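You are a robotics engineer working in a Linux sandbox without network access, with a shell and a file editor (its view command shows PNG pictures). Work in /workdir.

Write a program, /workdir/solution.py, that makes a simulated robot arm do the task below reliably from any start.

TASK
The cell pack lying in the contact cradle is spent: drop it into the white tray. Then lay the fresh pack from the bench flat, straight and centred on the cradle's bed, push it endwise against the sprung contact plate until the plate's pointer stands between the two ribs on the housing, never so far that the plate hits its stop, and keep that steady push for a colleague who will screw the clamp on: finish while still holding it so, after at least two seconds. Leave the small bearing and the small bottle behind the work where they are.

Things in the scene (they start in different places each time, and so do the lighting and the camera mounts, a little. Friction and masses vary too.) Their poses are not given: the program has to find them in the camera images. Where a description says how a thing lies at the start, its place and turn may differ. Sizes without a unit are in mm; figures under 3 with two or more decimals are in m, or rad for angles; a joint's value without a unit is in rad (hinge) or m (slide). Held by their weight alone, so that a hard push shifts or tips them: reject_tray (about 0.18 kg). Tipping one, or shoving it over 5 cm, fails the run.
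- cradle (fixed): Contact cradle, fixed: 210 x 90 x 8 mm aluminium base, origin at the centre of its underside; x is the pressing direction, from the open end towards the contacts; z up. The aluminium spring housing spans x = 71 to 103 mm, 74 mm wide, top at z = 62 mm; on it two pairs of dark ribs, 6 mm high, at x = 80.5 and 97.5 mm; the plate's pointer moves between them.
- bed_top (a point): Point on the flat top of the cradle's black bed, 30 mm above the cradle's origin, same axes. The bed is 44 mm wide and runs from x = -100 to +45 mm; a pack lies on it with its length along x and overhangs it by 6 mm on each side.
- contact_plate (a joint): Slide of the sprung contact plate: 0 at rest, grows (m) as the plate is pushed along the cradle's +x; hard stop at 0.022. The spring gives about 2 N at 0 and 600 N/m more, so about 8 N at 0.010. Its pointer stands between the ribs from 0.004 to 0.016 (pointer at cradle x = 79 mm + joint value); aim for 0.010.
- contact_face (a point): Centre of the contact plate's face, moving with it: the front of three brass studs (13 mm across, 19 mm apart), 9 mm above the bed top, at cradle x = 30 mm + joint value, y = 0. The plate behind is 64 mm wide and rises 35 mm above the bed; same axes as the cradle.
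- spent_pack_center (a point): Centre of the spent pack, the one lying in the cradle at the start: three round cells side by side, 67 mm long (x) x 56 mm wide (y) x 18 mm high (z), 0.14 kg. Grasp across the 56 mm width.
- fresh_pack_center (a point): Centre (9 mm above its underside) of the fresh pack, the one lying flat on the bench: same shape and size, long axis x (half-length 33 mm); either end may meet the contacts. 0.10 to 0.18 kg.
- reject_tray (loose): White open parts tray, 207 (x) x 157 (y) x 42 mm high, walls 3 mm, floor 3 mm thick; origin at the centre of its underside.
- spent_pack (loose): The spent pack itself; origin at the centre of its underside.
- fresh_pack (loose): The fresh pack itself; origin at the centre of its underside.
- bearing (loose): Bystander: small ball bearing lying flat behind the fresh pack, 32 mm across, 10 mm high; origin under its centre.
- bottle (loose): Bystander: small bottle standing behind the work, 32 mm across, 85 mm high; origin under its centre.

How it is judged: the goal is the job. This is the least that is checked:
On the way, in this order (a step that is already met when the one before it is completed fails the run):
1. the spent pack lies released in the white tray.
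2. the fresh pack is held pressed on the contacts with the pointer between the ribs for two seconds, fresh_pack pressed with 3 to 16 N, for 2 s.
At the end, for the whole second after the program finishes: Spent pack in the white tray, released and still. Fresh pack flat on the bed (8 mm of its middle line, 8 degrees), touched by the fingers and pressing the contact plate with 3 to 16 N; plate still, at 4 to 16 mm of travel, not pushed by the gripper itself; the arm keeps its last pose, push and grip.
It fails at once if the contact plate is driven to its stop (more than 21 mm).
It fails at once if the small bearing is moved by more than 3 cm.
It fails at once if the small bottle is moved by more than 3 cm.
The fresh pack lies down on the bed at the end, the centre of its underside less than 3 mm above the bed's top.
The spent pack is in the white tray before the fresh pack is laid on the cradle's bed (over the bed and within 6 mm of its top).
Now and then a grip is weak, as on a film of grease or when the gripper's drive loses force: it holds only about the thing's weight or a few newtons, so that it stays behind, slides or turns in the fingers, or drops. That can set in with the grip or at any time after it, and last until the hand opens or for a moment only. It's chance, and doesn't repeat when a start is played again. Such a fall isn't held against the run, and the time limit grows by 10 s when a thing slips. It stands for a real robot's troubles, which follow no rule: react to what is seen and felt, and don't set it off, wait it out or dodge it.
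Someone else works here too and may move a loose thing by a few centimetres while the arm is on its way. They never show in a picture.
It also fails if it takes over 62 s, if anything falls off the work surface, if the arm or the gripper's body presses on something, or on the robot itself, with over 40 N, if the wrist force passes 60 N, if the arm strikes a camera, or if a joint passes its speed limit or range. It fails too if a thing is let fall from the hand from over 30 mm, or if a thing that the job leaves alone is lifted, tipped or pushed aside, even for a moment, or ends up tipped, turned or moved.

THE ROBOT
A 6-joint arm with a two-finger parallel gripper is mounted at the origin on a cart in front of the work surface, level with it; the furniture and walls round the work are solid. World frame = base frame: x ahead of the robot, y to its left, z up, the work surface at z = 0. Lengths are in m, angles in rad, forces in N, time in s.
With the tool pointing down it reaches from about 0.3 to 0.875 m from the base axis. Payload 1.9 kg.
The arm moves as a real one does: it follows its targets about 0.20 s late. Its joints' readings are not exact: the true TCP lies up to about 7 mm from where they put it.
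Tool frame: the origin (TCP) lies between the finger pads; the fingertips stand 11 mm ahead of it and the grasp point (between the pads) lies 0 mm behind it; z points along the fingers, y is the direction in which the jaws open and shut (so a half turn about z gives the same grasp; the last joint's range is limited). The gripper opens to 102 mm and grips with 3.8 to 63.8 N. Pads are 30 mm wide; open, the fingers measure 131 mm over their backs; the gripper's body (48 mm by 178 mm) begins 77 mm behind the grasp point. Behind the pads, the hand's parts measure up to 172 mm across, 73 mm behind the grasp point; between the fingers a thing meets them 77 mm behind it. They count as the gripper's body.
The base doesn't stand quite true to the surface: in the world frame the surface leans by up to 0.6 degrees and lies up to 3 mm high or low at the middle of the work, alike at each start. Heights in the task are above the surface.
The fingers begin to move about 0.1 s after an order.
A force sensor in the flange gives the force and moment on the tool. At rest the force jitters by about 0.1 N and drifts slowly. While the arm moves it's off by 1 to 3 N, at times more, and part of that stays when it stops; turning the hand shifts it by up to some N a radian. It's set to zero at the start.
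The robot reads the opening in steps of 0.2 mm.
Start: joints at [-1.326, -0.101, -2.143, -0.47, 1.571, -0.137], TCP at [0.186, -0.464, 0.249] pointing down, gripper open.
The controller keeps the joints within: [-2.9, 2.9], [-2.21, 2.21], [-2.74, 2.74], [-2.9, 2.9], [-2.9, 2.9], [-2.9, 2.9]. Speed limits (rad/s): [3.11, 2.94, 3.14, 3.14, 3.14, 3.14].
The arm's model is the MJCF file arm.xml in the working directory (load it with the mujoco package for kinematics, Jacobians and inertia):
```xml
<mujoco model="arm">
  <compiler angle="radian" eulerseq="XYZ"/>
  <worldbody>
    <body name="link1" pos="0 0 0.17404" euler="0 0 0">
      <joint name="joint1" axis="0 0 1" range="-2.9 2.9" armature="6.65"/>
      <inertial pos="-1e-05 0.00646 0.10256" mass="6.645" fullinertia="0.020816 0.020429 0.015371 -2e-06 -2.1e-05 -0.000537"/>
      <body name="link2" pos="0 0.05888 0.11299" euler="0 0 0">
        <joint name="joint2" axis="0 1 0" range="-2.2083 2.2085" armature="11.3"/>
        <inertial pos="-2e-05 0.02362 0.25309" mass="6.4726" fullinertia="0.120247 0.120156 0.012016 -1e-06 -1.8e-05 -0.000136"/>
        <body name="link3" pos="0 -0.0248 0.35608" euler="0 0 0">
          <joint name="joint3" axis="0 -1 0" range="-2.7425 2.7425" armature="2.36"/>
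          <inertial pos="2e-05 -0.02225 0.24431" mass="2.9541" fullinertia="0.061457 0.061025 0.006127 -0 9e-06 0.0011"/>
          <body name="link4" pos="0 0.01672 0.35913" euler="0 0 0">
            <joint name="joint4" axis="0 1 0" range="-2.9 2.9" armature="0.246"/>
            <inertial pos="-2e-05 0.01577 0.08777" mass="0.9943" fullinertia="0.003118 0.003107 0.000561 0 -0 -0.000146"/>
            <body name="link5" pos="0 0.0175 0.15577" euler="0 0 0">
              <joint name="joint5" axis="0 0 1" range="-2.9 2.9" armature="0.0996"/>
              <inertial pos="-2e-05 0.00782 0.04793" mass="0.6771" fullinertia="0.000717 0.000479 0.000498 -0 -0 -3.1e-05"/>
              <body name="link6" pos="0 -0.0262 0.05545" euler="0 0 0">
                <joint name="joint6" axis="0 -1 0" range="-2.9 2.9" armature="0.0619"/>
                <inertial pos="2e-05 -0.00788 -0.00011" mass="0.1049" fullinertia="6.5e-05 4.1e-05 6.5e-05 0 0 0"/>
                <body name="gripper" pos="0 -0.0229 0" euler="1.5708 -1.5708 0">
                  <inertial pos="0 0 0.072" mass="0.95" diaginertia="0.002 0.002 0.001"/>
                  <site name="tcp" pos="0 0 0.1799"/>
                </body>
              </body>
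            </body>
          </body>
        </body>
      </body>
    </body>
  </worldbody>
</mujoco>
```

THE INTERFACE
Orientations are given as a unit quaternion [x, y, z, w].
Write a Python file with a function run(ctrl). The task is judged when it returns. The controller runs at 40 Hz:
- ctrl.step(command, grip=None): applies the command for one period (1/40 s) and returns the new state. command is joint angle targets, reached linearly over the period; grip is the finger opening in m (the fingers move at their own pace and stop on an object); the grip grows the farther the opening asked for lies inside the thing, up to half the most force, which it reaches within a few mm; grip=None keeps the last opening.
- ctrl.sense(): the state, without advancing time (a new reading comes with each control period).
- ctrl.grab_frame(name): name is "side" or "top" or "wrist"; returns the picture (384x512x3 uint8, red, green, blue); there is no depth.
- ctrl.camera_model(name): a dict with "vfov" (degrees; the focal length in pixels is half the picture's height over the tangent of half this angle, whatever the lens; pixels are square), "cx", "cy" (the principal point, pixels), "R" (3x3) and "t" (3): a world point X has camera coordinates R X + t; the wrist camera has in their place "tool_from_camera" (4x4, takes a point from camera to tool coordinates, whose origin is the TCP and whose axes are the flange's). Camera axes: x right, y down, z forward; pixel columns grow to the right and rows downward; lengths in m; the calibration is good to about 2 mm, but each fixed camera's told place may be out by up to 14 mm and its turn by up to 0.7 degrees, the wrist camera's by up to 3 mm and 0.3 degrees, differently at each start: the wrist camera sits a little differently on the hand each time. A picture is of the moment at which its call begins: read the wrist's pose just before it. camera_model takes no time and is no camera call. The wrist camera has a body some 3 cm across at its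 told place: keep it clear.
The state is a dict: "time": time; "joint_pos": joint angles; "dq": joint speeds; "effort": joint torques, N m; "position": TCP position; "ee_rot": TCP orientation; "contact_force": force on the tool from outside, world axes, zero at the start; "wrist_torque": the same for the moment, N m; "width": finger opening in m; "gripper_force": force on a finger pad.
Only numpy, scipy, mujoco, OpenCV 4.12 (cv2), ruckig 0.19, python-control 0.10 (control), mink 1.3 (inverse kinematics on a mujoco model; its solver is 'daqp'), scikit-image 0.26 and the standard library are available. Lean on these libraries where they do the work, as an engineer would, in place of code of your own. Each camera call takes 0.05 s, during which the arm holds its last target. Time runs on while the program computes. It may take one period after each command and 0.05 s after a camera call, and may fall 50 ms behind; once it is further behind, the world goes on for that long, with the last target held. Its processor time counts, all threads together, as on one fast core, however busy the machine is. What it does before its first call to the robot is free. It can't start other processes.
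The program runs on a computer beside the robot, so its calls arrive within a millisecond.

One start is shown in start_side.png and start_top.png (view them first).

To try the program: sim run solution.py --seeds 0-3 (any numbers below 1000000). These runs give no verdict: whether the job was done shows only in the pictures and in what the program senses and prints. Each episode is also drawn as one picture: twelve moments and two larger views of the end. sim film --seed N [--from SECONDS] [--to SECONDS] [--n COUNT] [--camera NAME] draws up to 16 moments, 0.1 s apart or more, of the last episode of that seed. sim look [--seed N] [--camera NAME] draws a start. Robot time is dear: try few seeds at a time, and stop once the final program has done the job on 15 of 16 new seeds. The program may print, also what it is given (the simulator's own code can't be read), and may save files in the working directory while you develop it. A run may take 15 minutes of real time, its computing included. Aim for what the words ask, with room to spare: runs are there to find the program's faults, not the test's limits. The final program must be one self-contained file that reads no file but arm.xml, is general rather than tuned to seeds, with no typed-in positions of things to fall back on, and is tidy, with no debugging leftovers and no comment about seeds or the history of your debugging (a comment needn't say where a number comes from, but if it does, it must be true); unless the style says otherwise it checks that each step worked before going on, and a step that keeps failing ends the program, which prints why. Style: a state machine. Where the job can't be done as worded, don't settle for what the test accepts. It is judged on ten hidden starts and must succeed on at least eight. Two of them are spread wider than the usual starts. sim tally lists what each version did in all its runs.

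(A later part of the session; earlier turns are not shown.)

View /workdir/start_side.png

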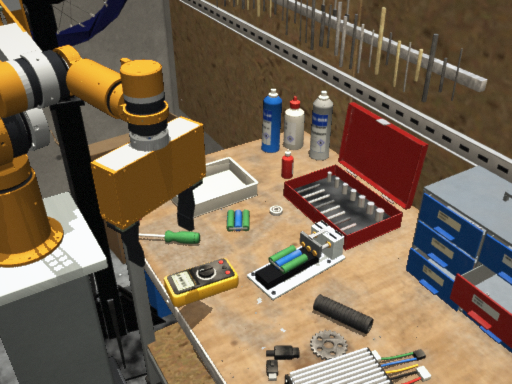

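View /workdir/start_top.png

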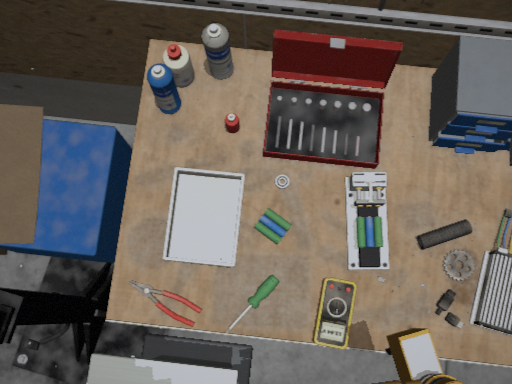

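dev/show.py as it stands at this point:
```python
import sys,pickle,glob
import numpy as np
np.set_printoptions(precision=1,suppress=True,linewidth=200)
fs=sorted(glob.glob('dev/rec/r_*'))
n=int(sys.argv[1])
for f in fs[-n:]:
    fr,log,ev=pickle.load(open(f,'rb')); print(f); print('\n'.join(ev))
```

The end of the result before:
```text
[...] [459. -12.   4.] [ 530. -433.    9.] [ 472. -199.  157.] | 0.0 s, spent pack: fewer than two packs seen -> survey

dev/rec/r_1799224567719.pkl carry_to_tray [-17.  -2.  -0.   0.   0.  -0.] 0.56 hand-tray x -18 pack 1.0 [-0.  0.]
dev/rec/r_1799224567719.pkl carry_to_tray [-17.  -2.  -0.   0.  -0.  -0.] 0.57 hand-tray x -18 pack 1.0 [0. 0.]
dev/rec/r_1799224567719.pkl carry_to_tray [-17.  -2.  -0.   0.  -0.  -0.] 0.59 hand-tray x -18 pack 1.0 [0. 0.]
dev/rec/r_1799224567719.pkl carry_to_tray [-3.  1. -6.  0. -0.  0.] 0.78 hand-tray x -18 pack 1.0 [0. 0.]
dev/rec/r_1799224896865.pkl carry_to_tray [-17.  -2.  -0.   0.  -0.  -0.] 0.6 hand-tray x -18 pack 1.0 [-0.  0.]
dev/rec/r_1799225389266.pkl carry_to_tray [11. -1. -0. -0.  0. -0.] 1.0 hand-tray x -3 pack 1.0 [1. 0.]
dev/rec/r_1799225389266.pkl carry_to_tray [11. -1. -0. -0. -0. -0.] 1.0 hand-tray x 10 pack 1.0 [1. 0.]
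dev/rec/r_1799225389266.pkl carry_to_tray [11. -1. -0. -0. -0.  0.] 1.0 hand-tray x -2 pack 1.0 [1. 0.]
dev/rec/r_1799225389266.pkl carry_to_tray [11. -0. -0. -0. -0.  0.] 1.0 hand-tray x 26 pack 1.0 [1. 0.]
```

```bash
cd /workdir && python -m pyflakes solution.py; awk 'length>112{print FILENAME": "FNR": "length}' solution.py; cp solution.py dev/v9.py; sim run solution.py --seeds 2000 | grep -v drawn; sim run solution.py --seeds 2006 | grep -v drawn
```

```text
seed 2000: ran (34.05 s, 1.1 s of it while the program computed)
  peaks (forces smoothed over 0.04 s; joint_speed as a share of its limit): {'wrist_N': 11.98, 'joint_speed': 0.57}; upsets: ['reject_tray was moved 18 mm at 8.8 s']
  printed:
    Done at 32.7 s: plate at 9.4 mm, push 9.6 N, pack -0.2 mm and 0.0 degrees off the middle line.
1 run
seed 2006: ran (35.31 s, 1.06 s of it while the program computed)
  peaks (forces smoothed over 0.04 s; joint_speed as a share of its limit): {'wrist_N': 11.59, 'joint_speed': 0.38}; upsets: ['reject_tray was moved 24 mm at 9.9 s']
  printed:
    Done at 34.0 s: plate at 9.3 mm, push 10.2 N, pack 1.9 mm and -0.1 degrees off the middle line.
1 run
```

```bash
cd /workdir && sim run solution.py --seeds 3000-3003
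```

```text
seed 3000: ran (39.48 s, 1.15 s of it while the program computed)
  peaks (forces smoothed over 0.04 s; joint_speed as a share of its limit): {'wrist_N': 10.52, 'joint_speed': 0.78}; upsets: ['reject_tray was moved 17 mm at 9.3 s']
  printed:
    28.2 s, fresh pack: not lying true on the bed -> let_go
    Done at 38.1 s: plate at 9.8 mm, push 9.6 N, pack -0.2 mm and 0.0 degrees off the middle line.
seed 3001: ran (34.47 s, 1.04 s of it while the program computed)
  peaks (forces smoothed over 0.04 s; joint_speed as a share of its limit): {'wrist_N': 9.81, 'joint_speed': 0.71}
  printed:
    Done at 33.1 s: plate at 9.8 mm, push 8.6 N, pack 0.7 mm and -0.0 degrees off the middle line.
seed 3002: ran (37.59 s, 1.04 s of it while the program computed)
  peaks (forces smoothed over 0.04 s; joint_speed as a share of its limit): {'wrist_N': 10.75, 'joint_speed': 0.59}
  printed:
    26.6 s, fresh pack: not lying true on the bed -> let_go
    Done at 36.2 s: plate at 9.4 mm, push 7.9 N, pack -0.1 mm and 0.1 degrees off the middle line.
seed 3003: ran (36.48 s, 1.07 s of it while the program computed)
  peaks (forces smoothed over 0.04 s; joint_speed as a share of its limit): {'wrist_N': 11.44, 'joint_speed': 0.36}
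  printed:
    7.6 s, spent pack: left the fingers -> after_drop
    Done at 35.1 s: plate at 9.3 mm, push 9.3 N, pack 0.4 mm and -0.1 degrees off the middle line.
seed 3000 drawn, picture: /workdir/pics/film_50_3000.png
seed 3001 drawn, picture: /workdir/pics/film_50_3001.png
seed 3002 drawn, picture: /workdir/pics/film_50_3002.png
seed 3003 drawn, picture: /workdir/pics/film_50_3003.png
4 run
```

View /workdir/pics/film_50_3000.png

View /workdir/pics/film_50_3003.png

```bash
cd /workdir && sim film --seed 3003 --from 6.5 --to 9.5 --n 16 --camera side; sim film --seed 3002 --from 24.5 --to 28.5 --n 12 --camera wrist; sim tally | tail -20
```

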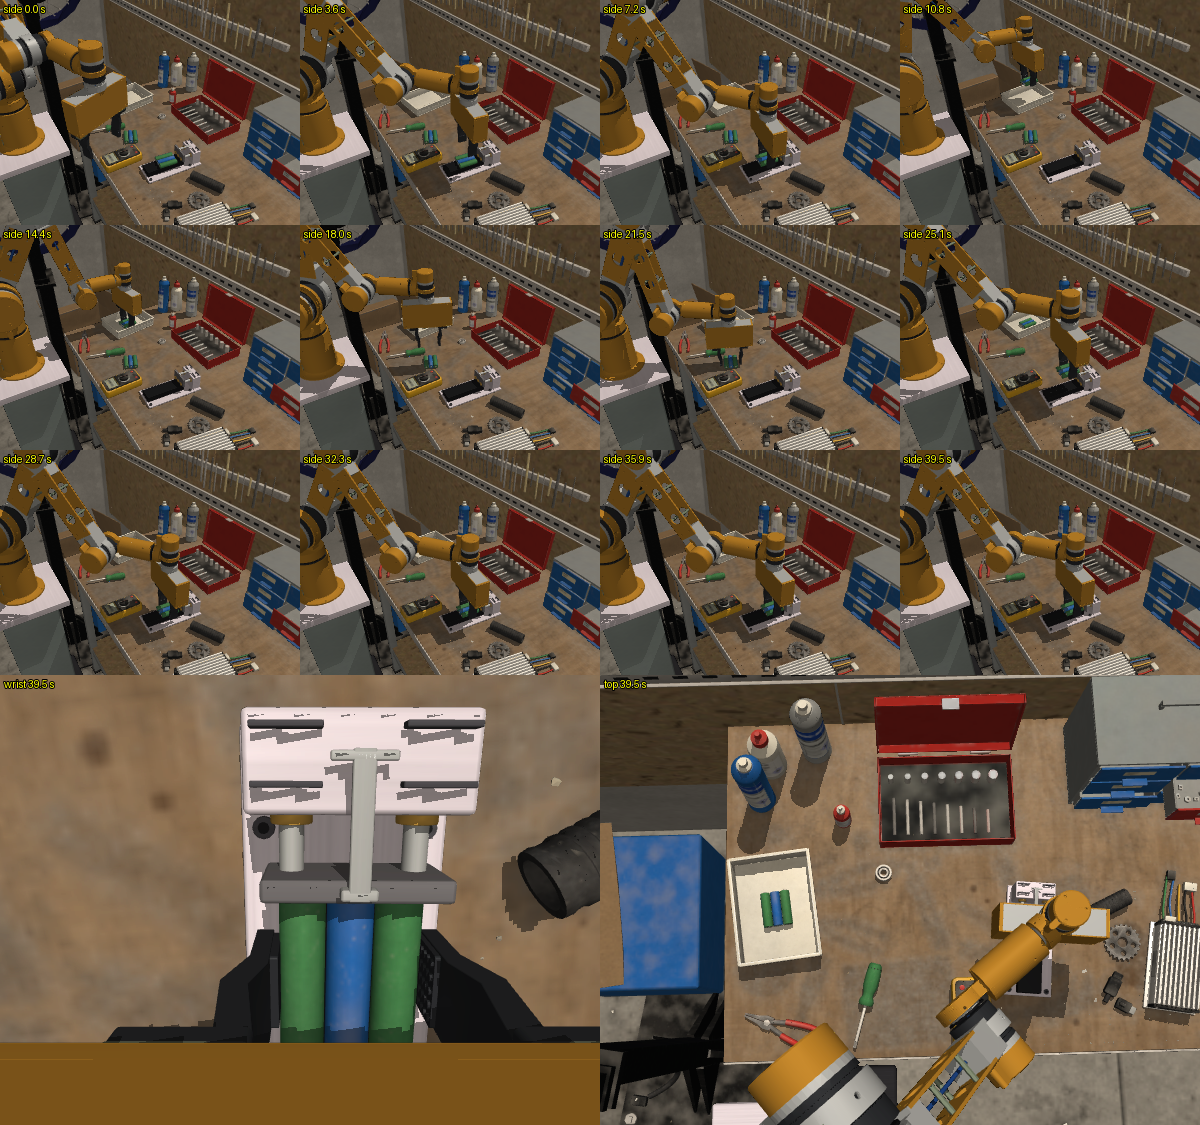

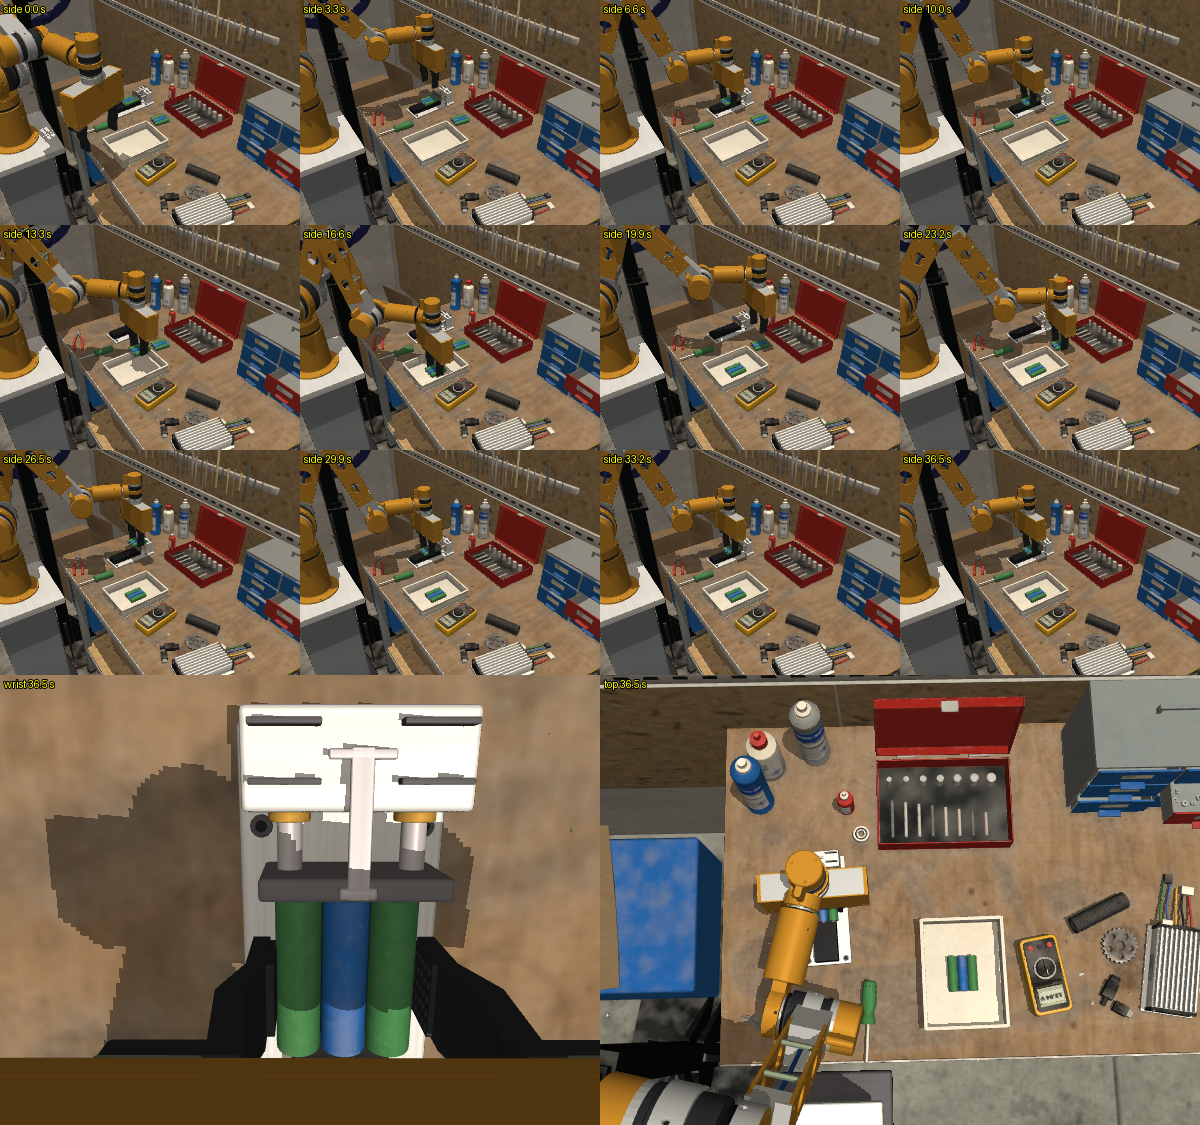

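```text
picture: /workdir/pics/part_2_3003.png
picture: /workdir/pics/part_3_3002.png
versions 1-3: 5 runs
version 4, dev/run.py: 3 runs, on seeds 0-2; peak wrist force 20 N, highest fall 0 mm, largest shift of a thing to be left alone 0 mm
version 5, dev/run.py: 4 runs, on seeds 3-6; peak wrist force 12 N, highest fall 0 mm, largest shift of a thing to be left alone 0 mm
version 6, dev/run.py: 8 runs, on seeds 7-14; peak wrist force 13 N, highest fall 0 mm, largest shift of a thing to be left alone 0 mm
version 7, dev/run.py: 1 runs, on seeds 15; peak wrist force 60 N, highest fall 3 mm, largest shift of a thing to be left alone 0 mm
version 8, dev/run.py: 1 runs, on seeds 16; peak wrist force 14 N, highest fall 1 mm, largest shift of a thing to be left alone 0 mm
version 9, dev/run.py: 1 runs, on seeds 17; peak wrist force 12 N, highest fall 12 mm, largest shift of a thing to be left alone 0 mm
version 10, dev/run.py: 2 runs, on seeds 15-16; peak wrist force 5 N, highest fall 4 mm, largest shift of a thing to be left alone 0 mm
version 11, solution.py: 8 runs, on seeds 1000-1007; peak wrist force 26 N, highest fall 1 mm, largest shift of a thing to be left alone 0 mm
version 12, dev/run.py: 1 runs, on seeds 1003; peak wrist force 5 N, highest fall 0 mm, largest shift of a thing to be left alone 0 mm
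version 13, solution.py: 8 runs, on seeds 2000-2007; peak wrist force 12 N, highest fall 0 mm, largest shift of a thing to be left alone 0 mm
version 14, dev/run.py: 2 runs, on seeds 2000,2006; peak wrist force 6 N, highest fall 0 mm, largest shift of a thing to be left alone 0 mm
version 15, solution.py as it stands: 6 runs, on seeds 2000,2006,3000-3003; peak wrist force 12 N, highest fall 0 mm, largest shift of a thing to be left alone 0 mm
```

View /workdir/pics/part_3_3002.png

```bash
cd /workdir && python dev/mk.py >/dev/null && sim run dev/run.py --seeds 3002 | grep -v drawn; python dev/show.py 1 | cut -c1-220 | tail -16
```

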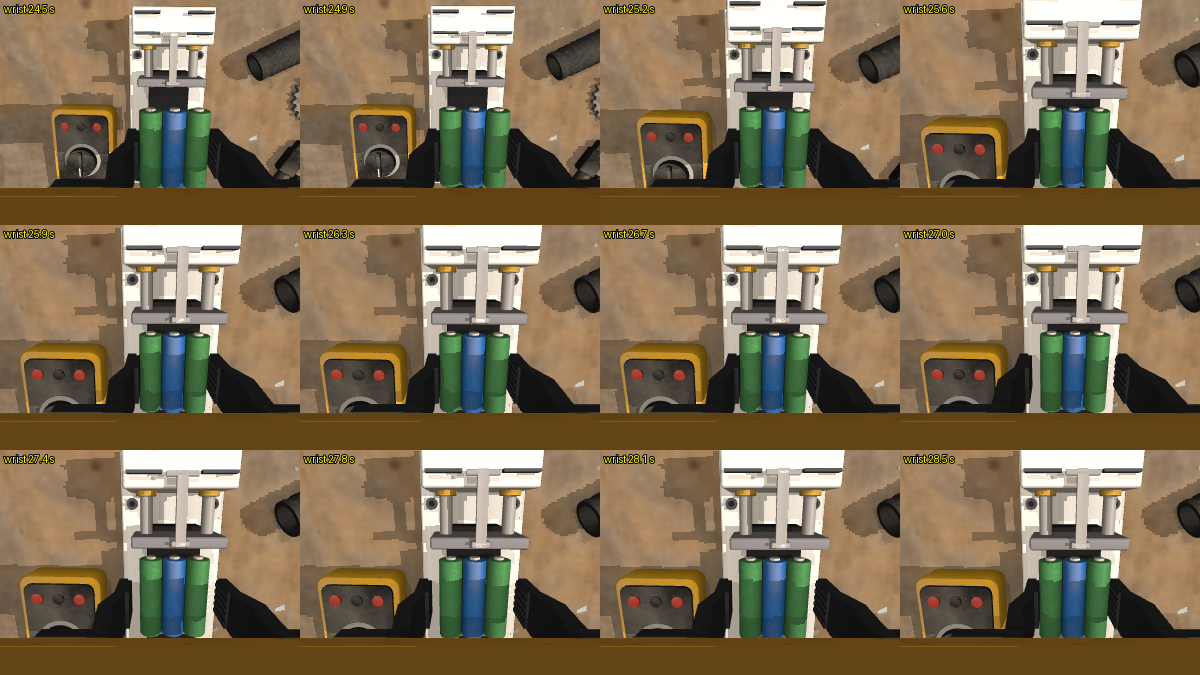

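```text
seed 3002: ran (33.73 s, 1.13 s of it while the program computed)
  peaks (forces smoothed over 0.04 s; joint_speed as a share of its limit): {'wrist_N': 10.14, 'joint_speed': 0.59}
  printed:
    Done at 32.3 s: plate at 9.7 mm, push 8.0 N, pack 0.1 mm and 0.1 degrees off the middle line.
    /workdir/dev/rec/r_1799226063669.pkl
1 run
6.5 grip pack [ 410.3 -437.4   45.1   -3.4    0.9   -1.7] hand [-0.  -2.1 -3.5 -0.2  0.9 -1.7] w 54.8 gf 32
7.9 lift pack [ 410.6 -437.8   57.1   -3.3    0.7   -1.9] hand [ 0.  -2.2 -3.5 -0.2  0.7 -1.9] w 54.8 gf 32
10.2 carry_to_tray pack [509.  -38.6 112.    3.8   0.2  -0.4] hand [ 0.5 -2.1 -3.  -0.2  0.2 -0.4] w 54.8 gf 32 cr [ 421.4 -434.4    5.2   -1.8   -0.    -0.1] tray [488.5 -34.5   2.9   3.6  -0.   -0. ]
15.8 put_in_tray pack [489.  -34.7  15.    3.6   0.4  -0.1] hand [ 0.4 -2.1 -3.1 -0.2  0.4 -0.1] w 68.0 gf 0
15.8 check_tray pack [ 441.3 -196.1   14.4   41.7    0.     0. ] hand [ 0.4 -2.1 -3.1 -0.2  0.4 -0.1] w 68.0 gf 0 cr [ 421.4 -434.4    5.2   -1.8   -0.    -0.1] tray [488.5 -34.6   2.8   3.6  -0.   -0. ]
17.5 sight pack [ 445.9 -190.3   12.9   41.4   -0.4   -0.2] hand [ 0.4 -2.1 -3.1 -0.2  0.4 -0.1] w 68.0 gf 0
18.7 approach pack [ 445.8 -190.3   13.2   41.5   -0.5   -0.4] hand [ 0.4 -2.1 -3.1 -0.2  0.4 -0.1] w 68.0 gf 0
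20.9 grasp pack [ 445.6 -190.4   13.5   41.3    0.4   -0. ] hand [ 0.4 -2.1 -3.1 -0.2  0.4 -0.1] w 68.0 gf 0
21.3 grip pack [ 445.6 -190.5   13.7   41.3    0.9   -0.7] hand [-0.4 -2.2 -4.5 -0.2  0.9 -0.7] w 54.8 gf 32
22.8 lift pack [ 445.9 -190.7   25.6   41.3    0.7   -0.6] hand [-0.3 -2.2 -4.5 -0.1  0.7 -0.6] w 54.8 gf 32
24.6 carry_to_cradle pack [ 409.1 -433.1  110.9   -1.9    1.2   -1.6] hand [-0.6 -2.1 -4.4 -0.3  1.2 -1.6] w 54.8 gf 32 off [-8.7  0.8 66.6  0.   1.3 -1.5]
25.8 align pack [ 409.  -434.3   50.    -1.8    1.    -2.1] hand [-0.7 -2.2 -4.7 -0.2  1.  -2.1] w 54.8 gf 32 off [-8.7 -0.1  5.7  0.   1.1 -2. ]
27.3 lay pack [ 409.  -434.4   45.    -1.8    0.9   -2.1] hand [-0.7 -2.2 -4.7 -0.2  0.9 -2.1] w 54.8 gf 32 off [-8.6 -0.1  0.7  0.   0.9 -2. ]
28.7 push pack [ 421.  -434.5   45.2   -1.8    0.1   -1.9] hand [-1.  -2.1 -4.5 -0.2  0.1 -1.9] w 54.8 gf 32 off [ 3.4  0.1  0.9  0.   0.1 -1.8]
29.7 push pack [ 427.3 -434.6   45.4   -1.8    0.2   -1.3] hand [-1.1 -2.1 -4.3 -0.1  0.2 -1.3] w 54.8 gf 32 off [ 9.7  0.1  1.1  0.1  0.3 -1.3]
32.3 hold pack [ 427.3 -434.6   45.3   -1.7   -0.    -1.6] hand [-1.1 -2.1 -4.4 -0.1 -0.  -1.6] w 54.8 gf 32 off [ 9.7  0.1  1.   0.1  0.  -1.5]
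```

```bash
cd /workdir && sim run solution.py --seeds 3004-3007; sim run solution.py --seeds 3008-3011
```

```text
seed 3004: ran (35.1 s, 1.1 s of it while the program computed)
  peaks (forces smoothed over 0.04 s; joint_speed as a share of its limit): {'wrist_N': 11.58, 'joint_speed': 0.66}
  printed:
    Done at 33.8 s: plate at 9.2 mm, push 10.4 N, pack 0.1 mm and 0.1 degrees off the middle line.
seed 3005: ran (33.31 s, 1.11 s of it while the program computed)
  peaks (forces smoothed over 0.04 s; joint_speed as a share of its limit): {'wrist_N': 10.51, 'joint_speed': 0.55}; upsets: ['reject_tray was moved 35 mm at 9.2 s']
  printed:
    Done at 32.0 s: plate at 9.2 mm, push 9.3 N, pack -0.3 mm and 0.2 degrees off the middle line.
seed 3006: ran (35.87 s, 1.34 s of it while the program computed)
  peaks (forces smoothed over 0.04 s; joint_speed as a share of its limit): {'wrist_N': 11.23, 'joint_speed': 0.3}; upsets: ['reject_tray was moved 27 mm at 9.3 s']
  printed:
    Done at 34.5 s: plate at 9.3 mm, push 9.4 N, pack -0.4 mm and -0.1 degrees off the middle line.
seed 3007: ran (33.76 s, 1.11 s of it while the program computed)
  peaks (forces smoothed over 0.04 s; joint_speed as a share of its limit): {'wrist_N': 10.75, 'joint_speed': 0.63}; upsets: ['reject_tray was moved 22 mm at 9.2 s']
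  printed:
    Done at 32.4 s: plate at 9.5 mm, push 7.4 N, pack 0.1 mm and 0.1 degrees off the middle line.
seed 3004 drawn, picture: /workdir/pics/film_55_3004.png
seed 3005 drawn, picture: /workdir/pics/film_55_3005.png
seed 3006 drawn, picture: /workdir/pics/film_55_3006.png
seed 3007 drawn, picture: /workdir/pics/film_55_3007.png
4 run
seed 3008: ran (33.91 s, 1.08 s of it while the program computed)
  peaks (forces smoothed over 0.04 s; joint_speed as a share of its limit): {'wrist_N': 11.47, 'joint_speed': 0.45}; upsets: ['reject_tray was moved 26 mm at 9.4 s']
  printed:
    Done at 32.6 s: plate at 9.5 mm, push 9.8 N, pack -0.1 mm and 0.0 degrees off the middle line.
seed 3009: ran (34.45 s, 1.12 s of it while the program computed)
  peaks (forces smoothed over 0.04 s; joint_speed as a share of its limit): {'wrist_N': 11.42, 'joint_speed': 0.58}; upsets: ['reject_tray was moved 21 mm at 1.8 s']
  printed:
    Done at 33.1 s: plate at 9.4 mm, push 9.8 N, pack 0.1 mm and -0.0 degrees off the middle line.
seed 3010: ran (39.1 s, 1.1 s of it while the program computed)
  peaks (forces smoothed over 0.04 s; joint_speed as a share of its limit): {'wrist_N': 10.23, 'joint_speed': 0.48}; upsets: ['reject_tray was moved 18 mm at 14.6 s']
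  printed:
    10.3 s, spent pack: weak grip on lifting -> let_go
    Done at 37.8 s: plate at 9.7 mm, push 9.1 N, pack 0.9 mm and -0.0 degrees off the middle line.
seed 3011: ran (38.07 s, 1.19 s of it while the program computed)
  peaks (forces smoothed over 0.04 s; joint_speed as a share of its limit): {'wrist_N': 10.71, 'joint_speed': 0.61}; upsets: ['reject_tray was moved 27 mm at 10.1 s']
  printed:
    23.3 s, fresh pack: left the fingers -> after_drop
    Done at 36.7 s: plate at 9.1 mm, push 9.3 N, pack 0.7 mm and 0.0 degrees off the middle line.
seed 3008 drawn, picture: /workdir/pics/film_59_3008.png
seed 3009 drawn, picture: /workdir/pics/film_59_3009.png
seed 3010 drawn, picture: /workdir/pics/film_59_3010.png
seed 3011 drawn, picture: /workdir/pics/film_59_3011.png
4 run
```

```bash
cd /workdir && sim run solution.py --seeds 3012-3015; sim tally | tail -2; cmp solution.py dev/v9.py && echo same
python - <<'E'
import cv2,glob,numpy as np
T=[]
for s in range(3000,3016):
    f=sorted(glob.glob(f'pics/film_*_{s}.png'),key=lambda p:int(p.split('_')[1]))[0]
    im=cv2.imread(f); w=im[675:1075,180:540]; t=im[675:1125,600:1200]
    a=np.hstack([cv2.resize(w,(225,250),interpolation=cv2.INTER_AREA),cv2.resize(t,(333,250),interpolation=cv2.INTER_AREA)])
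    cv2.putText(a,str(s),(4,18),0,.6,(0,255,255),2); T.append(a)
for k in (0,1):
    cv2.imwrite(f'dev/end{k}.png',np.vstack([np.hstack(T[8*k+i:8*k+i+2]) for i in range(0,8,2)]))
E
```

```text
seed 3012: ran (33.67 s, 1.02 s of it while the program computed)
  peaks (forces smoothed over 0.04 s; joint_speed as a share of its limit): {'wrist_N': 10.6, 'joint_speed': 0.3}
  printed:
    Done at 32.3 s: plate at 9.7 mm, push 9.9 N, pack 1.3 mm and 0.0 degrees off the middle line.
seed 3013: ran (33.57 s, 1.04 s of it while the program computed)
  peaks (forces smoothed over 0.04 s; joint_speed as a share of its limit): {'wrist_N': 11.55, 'joint_speed': 0.58}
  printed:
    Done at 32.2 s: plate at 9.2 mm, push 10.0 N, pack -0.0 mm and -0.0 degrees off the middle line.
seed 3014: ran (34.7 s, 1.18 s of it while the program computed)
  peaks (forces smoothed over 0.04 s; joint_speed as a share of its limit): {'wrist_N': 9.55, 'joint_speed': 0.69}; upsets: ['reject_tray was moved 22 mm at 9.4 s']
  printed:
    Done at 33.4 s: plate at 9.9 mm, push 9.3 N, pack -0.1 mm and -0.1 degrees off the middle line.
seed 3015: ran (38.33 s, 1.06 s of it while the program computed)
  peaks (forces smoothed over 0.04 s; joint_speed as a share of its limit): {'wrist_N': 10.34, 'joint_speed': 0.71}; upsets: ['reject_tray was moved 17 mm at 12.6 s']
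  printed:
    9.0 s, spent pack: weak grip on lifting -> let_go
    Done at 37.0 s: plate at 9.2 mm, push 9.0 N, pack -0.2 mm and 0.1 degrees off the middle line.
seed 3012 drawn, picture: /workdir/pics/film_63_3012.png
seed 3013 drawn, picture: /workdir/pics/film_63_3013.png
seed 3014 drawn, picture: /workdir/pics/film_63_3014.png
seed 3015 drawn, picture: /workdir/pics/film_63_3015.png
4 run
version 15, solution.py as it stands: 18 runs, on seeds 2000,2006,3000-3015; peak wrist force 12 N, highest fall 0 mm, largest shift of a thing to be left alone 0 mm
version 16, dev/run.py: 1 runs, on seeds 3002; peak wrist force 10 N, highest fall 0 mm, largest shift of a thing to be left alone 0 mm
same
```

View /workdir/dev/end0.png

View /workdir/dev/end1.png

```bash
cd /workdir && python -m pyflakes solution.py; grep -n -i -E "seed|debug|todo|pickle|imwrite|open\(" solution.py; grep -n "print(" solution.py
```

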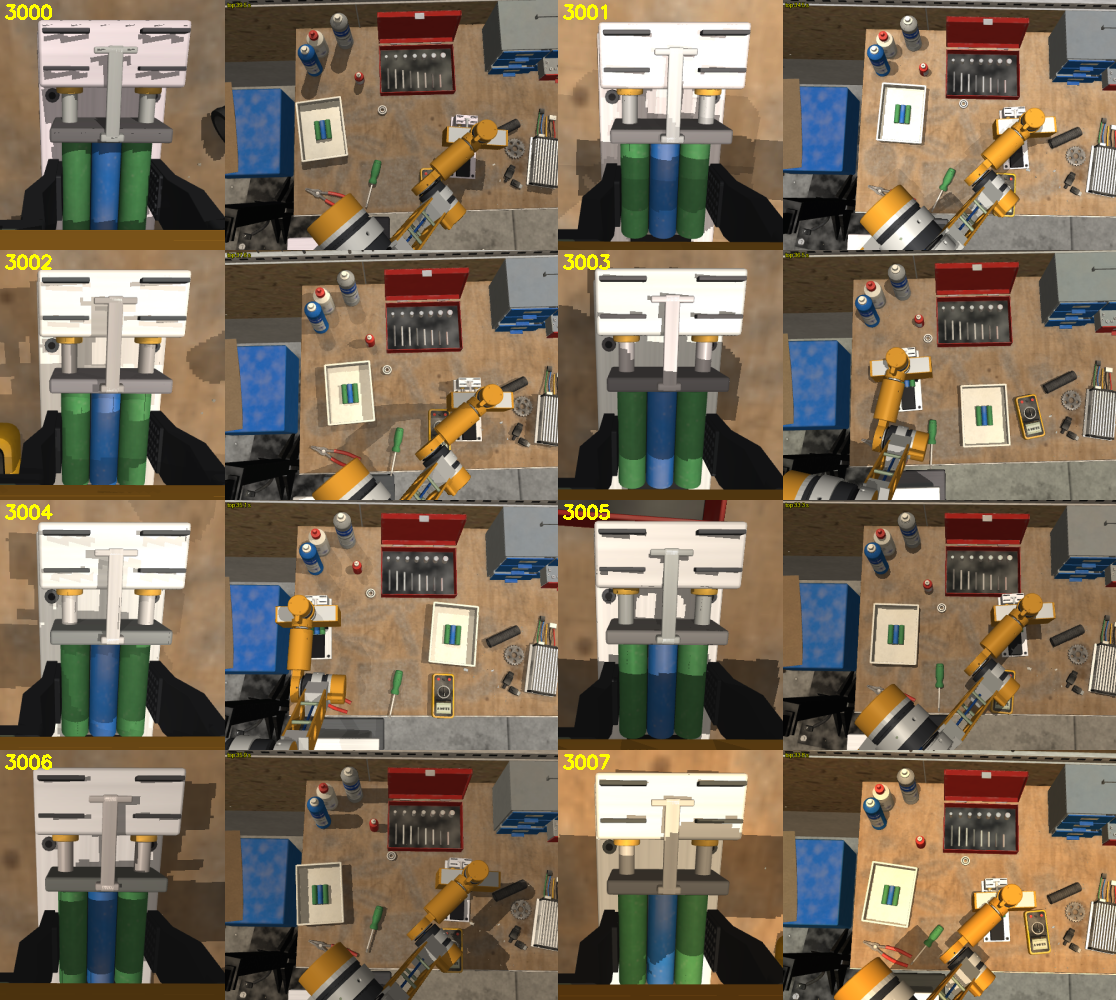

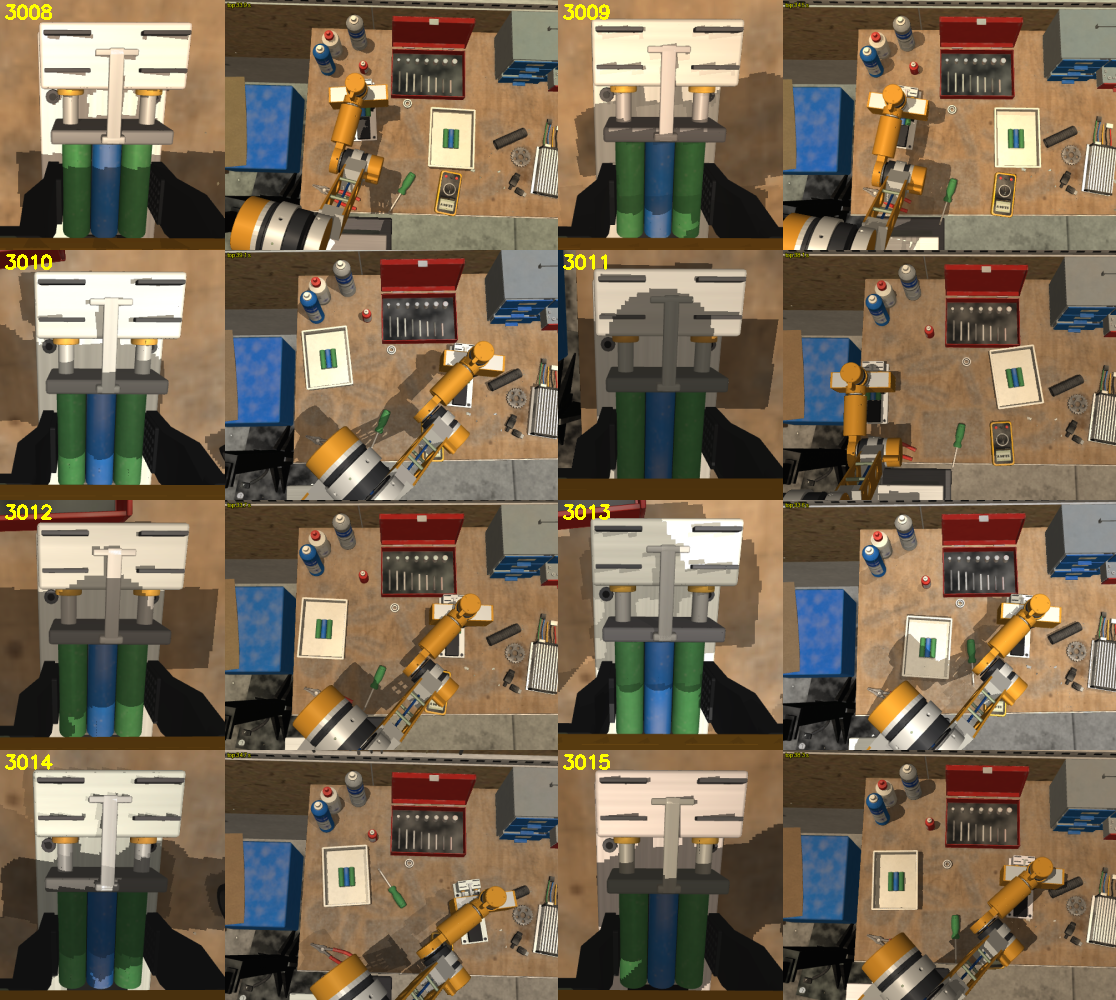

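```text
530:        print(f"{self.arm.state['time']:.1f} s, {self.current} pack: {trouble} -> {state.__name__}")
1008:        print(f"Done at {arm.state['time']:.1f} s: plate at {offset[0] * 1000:.1f} mm, "
1024:        print(f"Stopped: {reason}")
```

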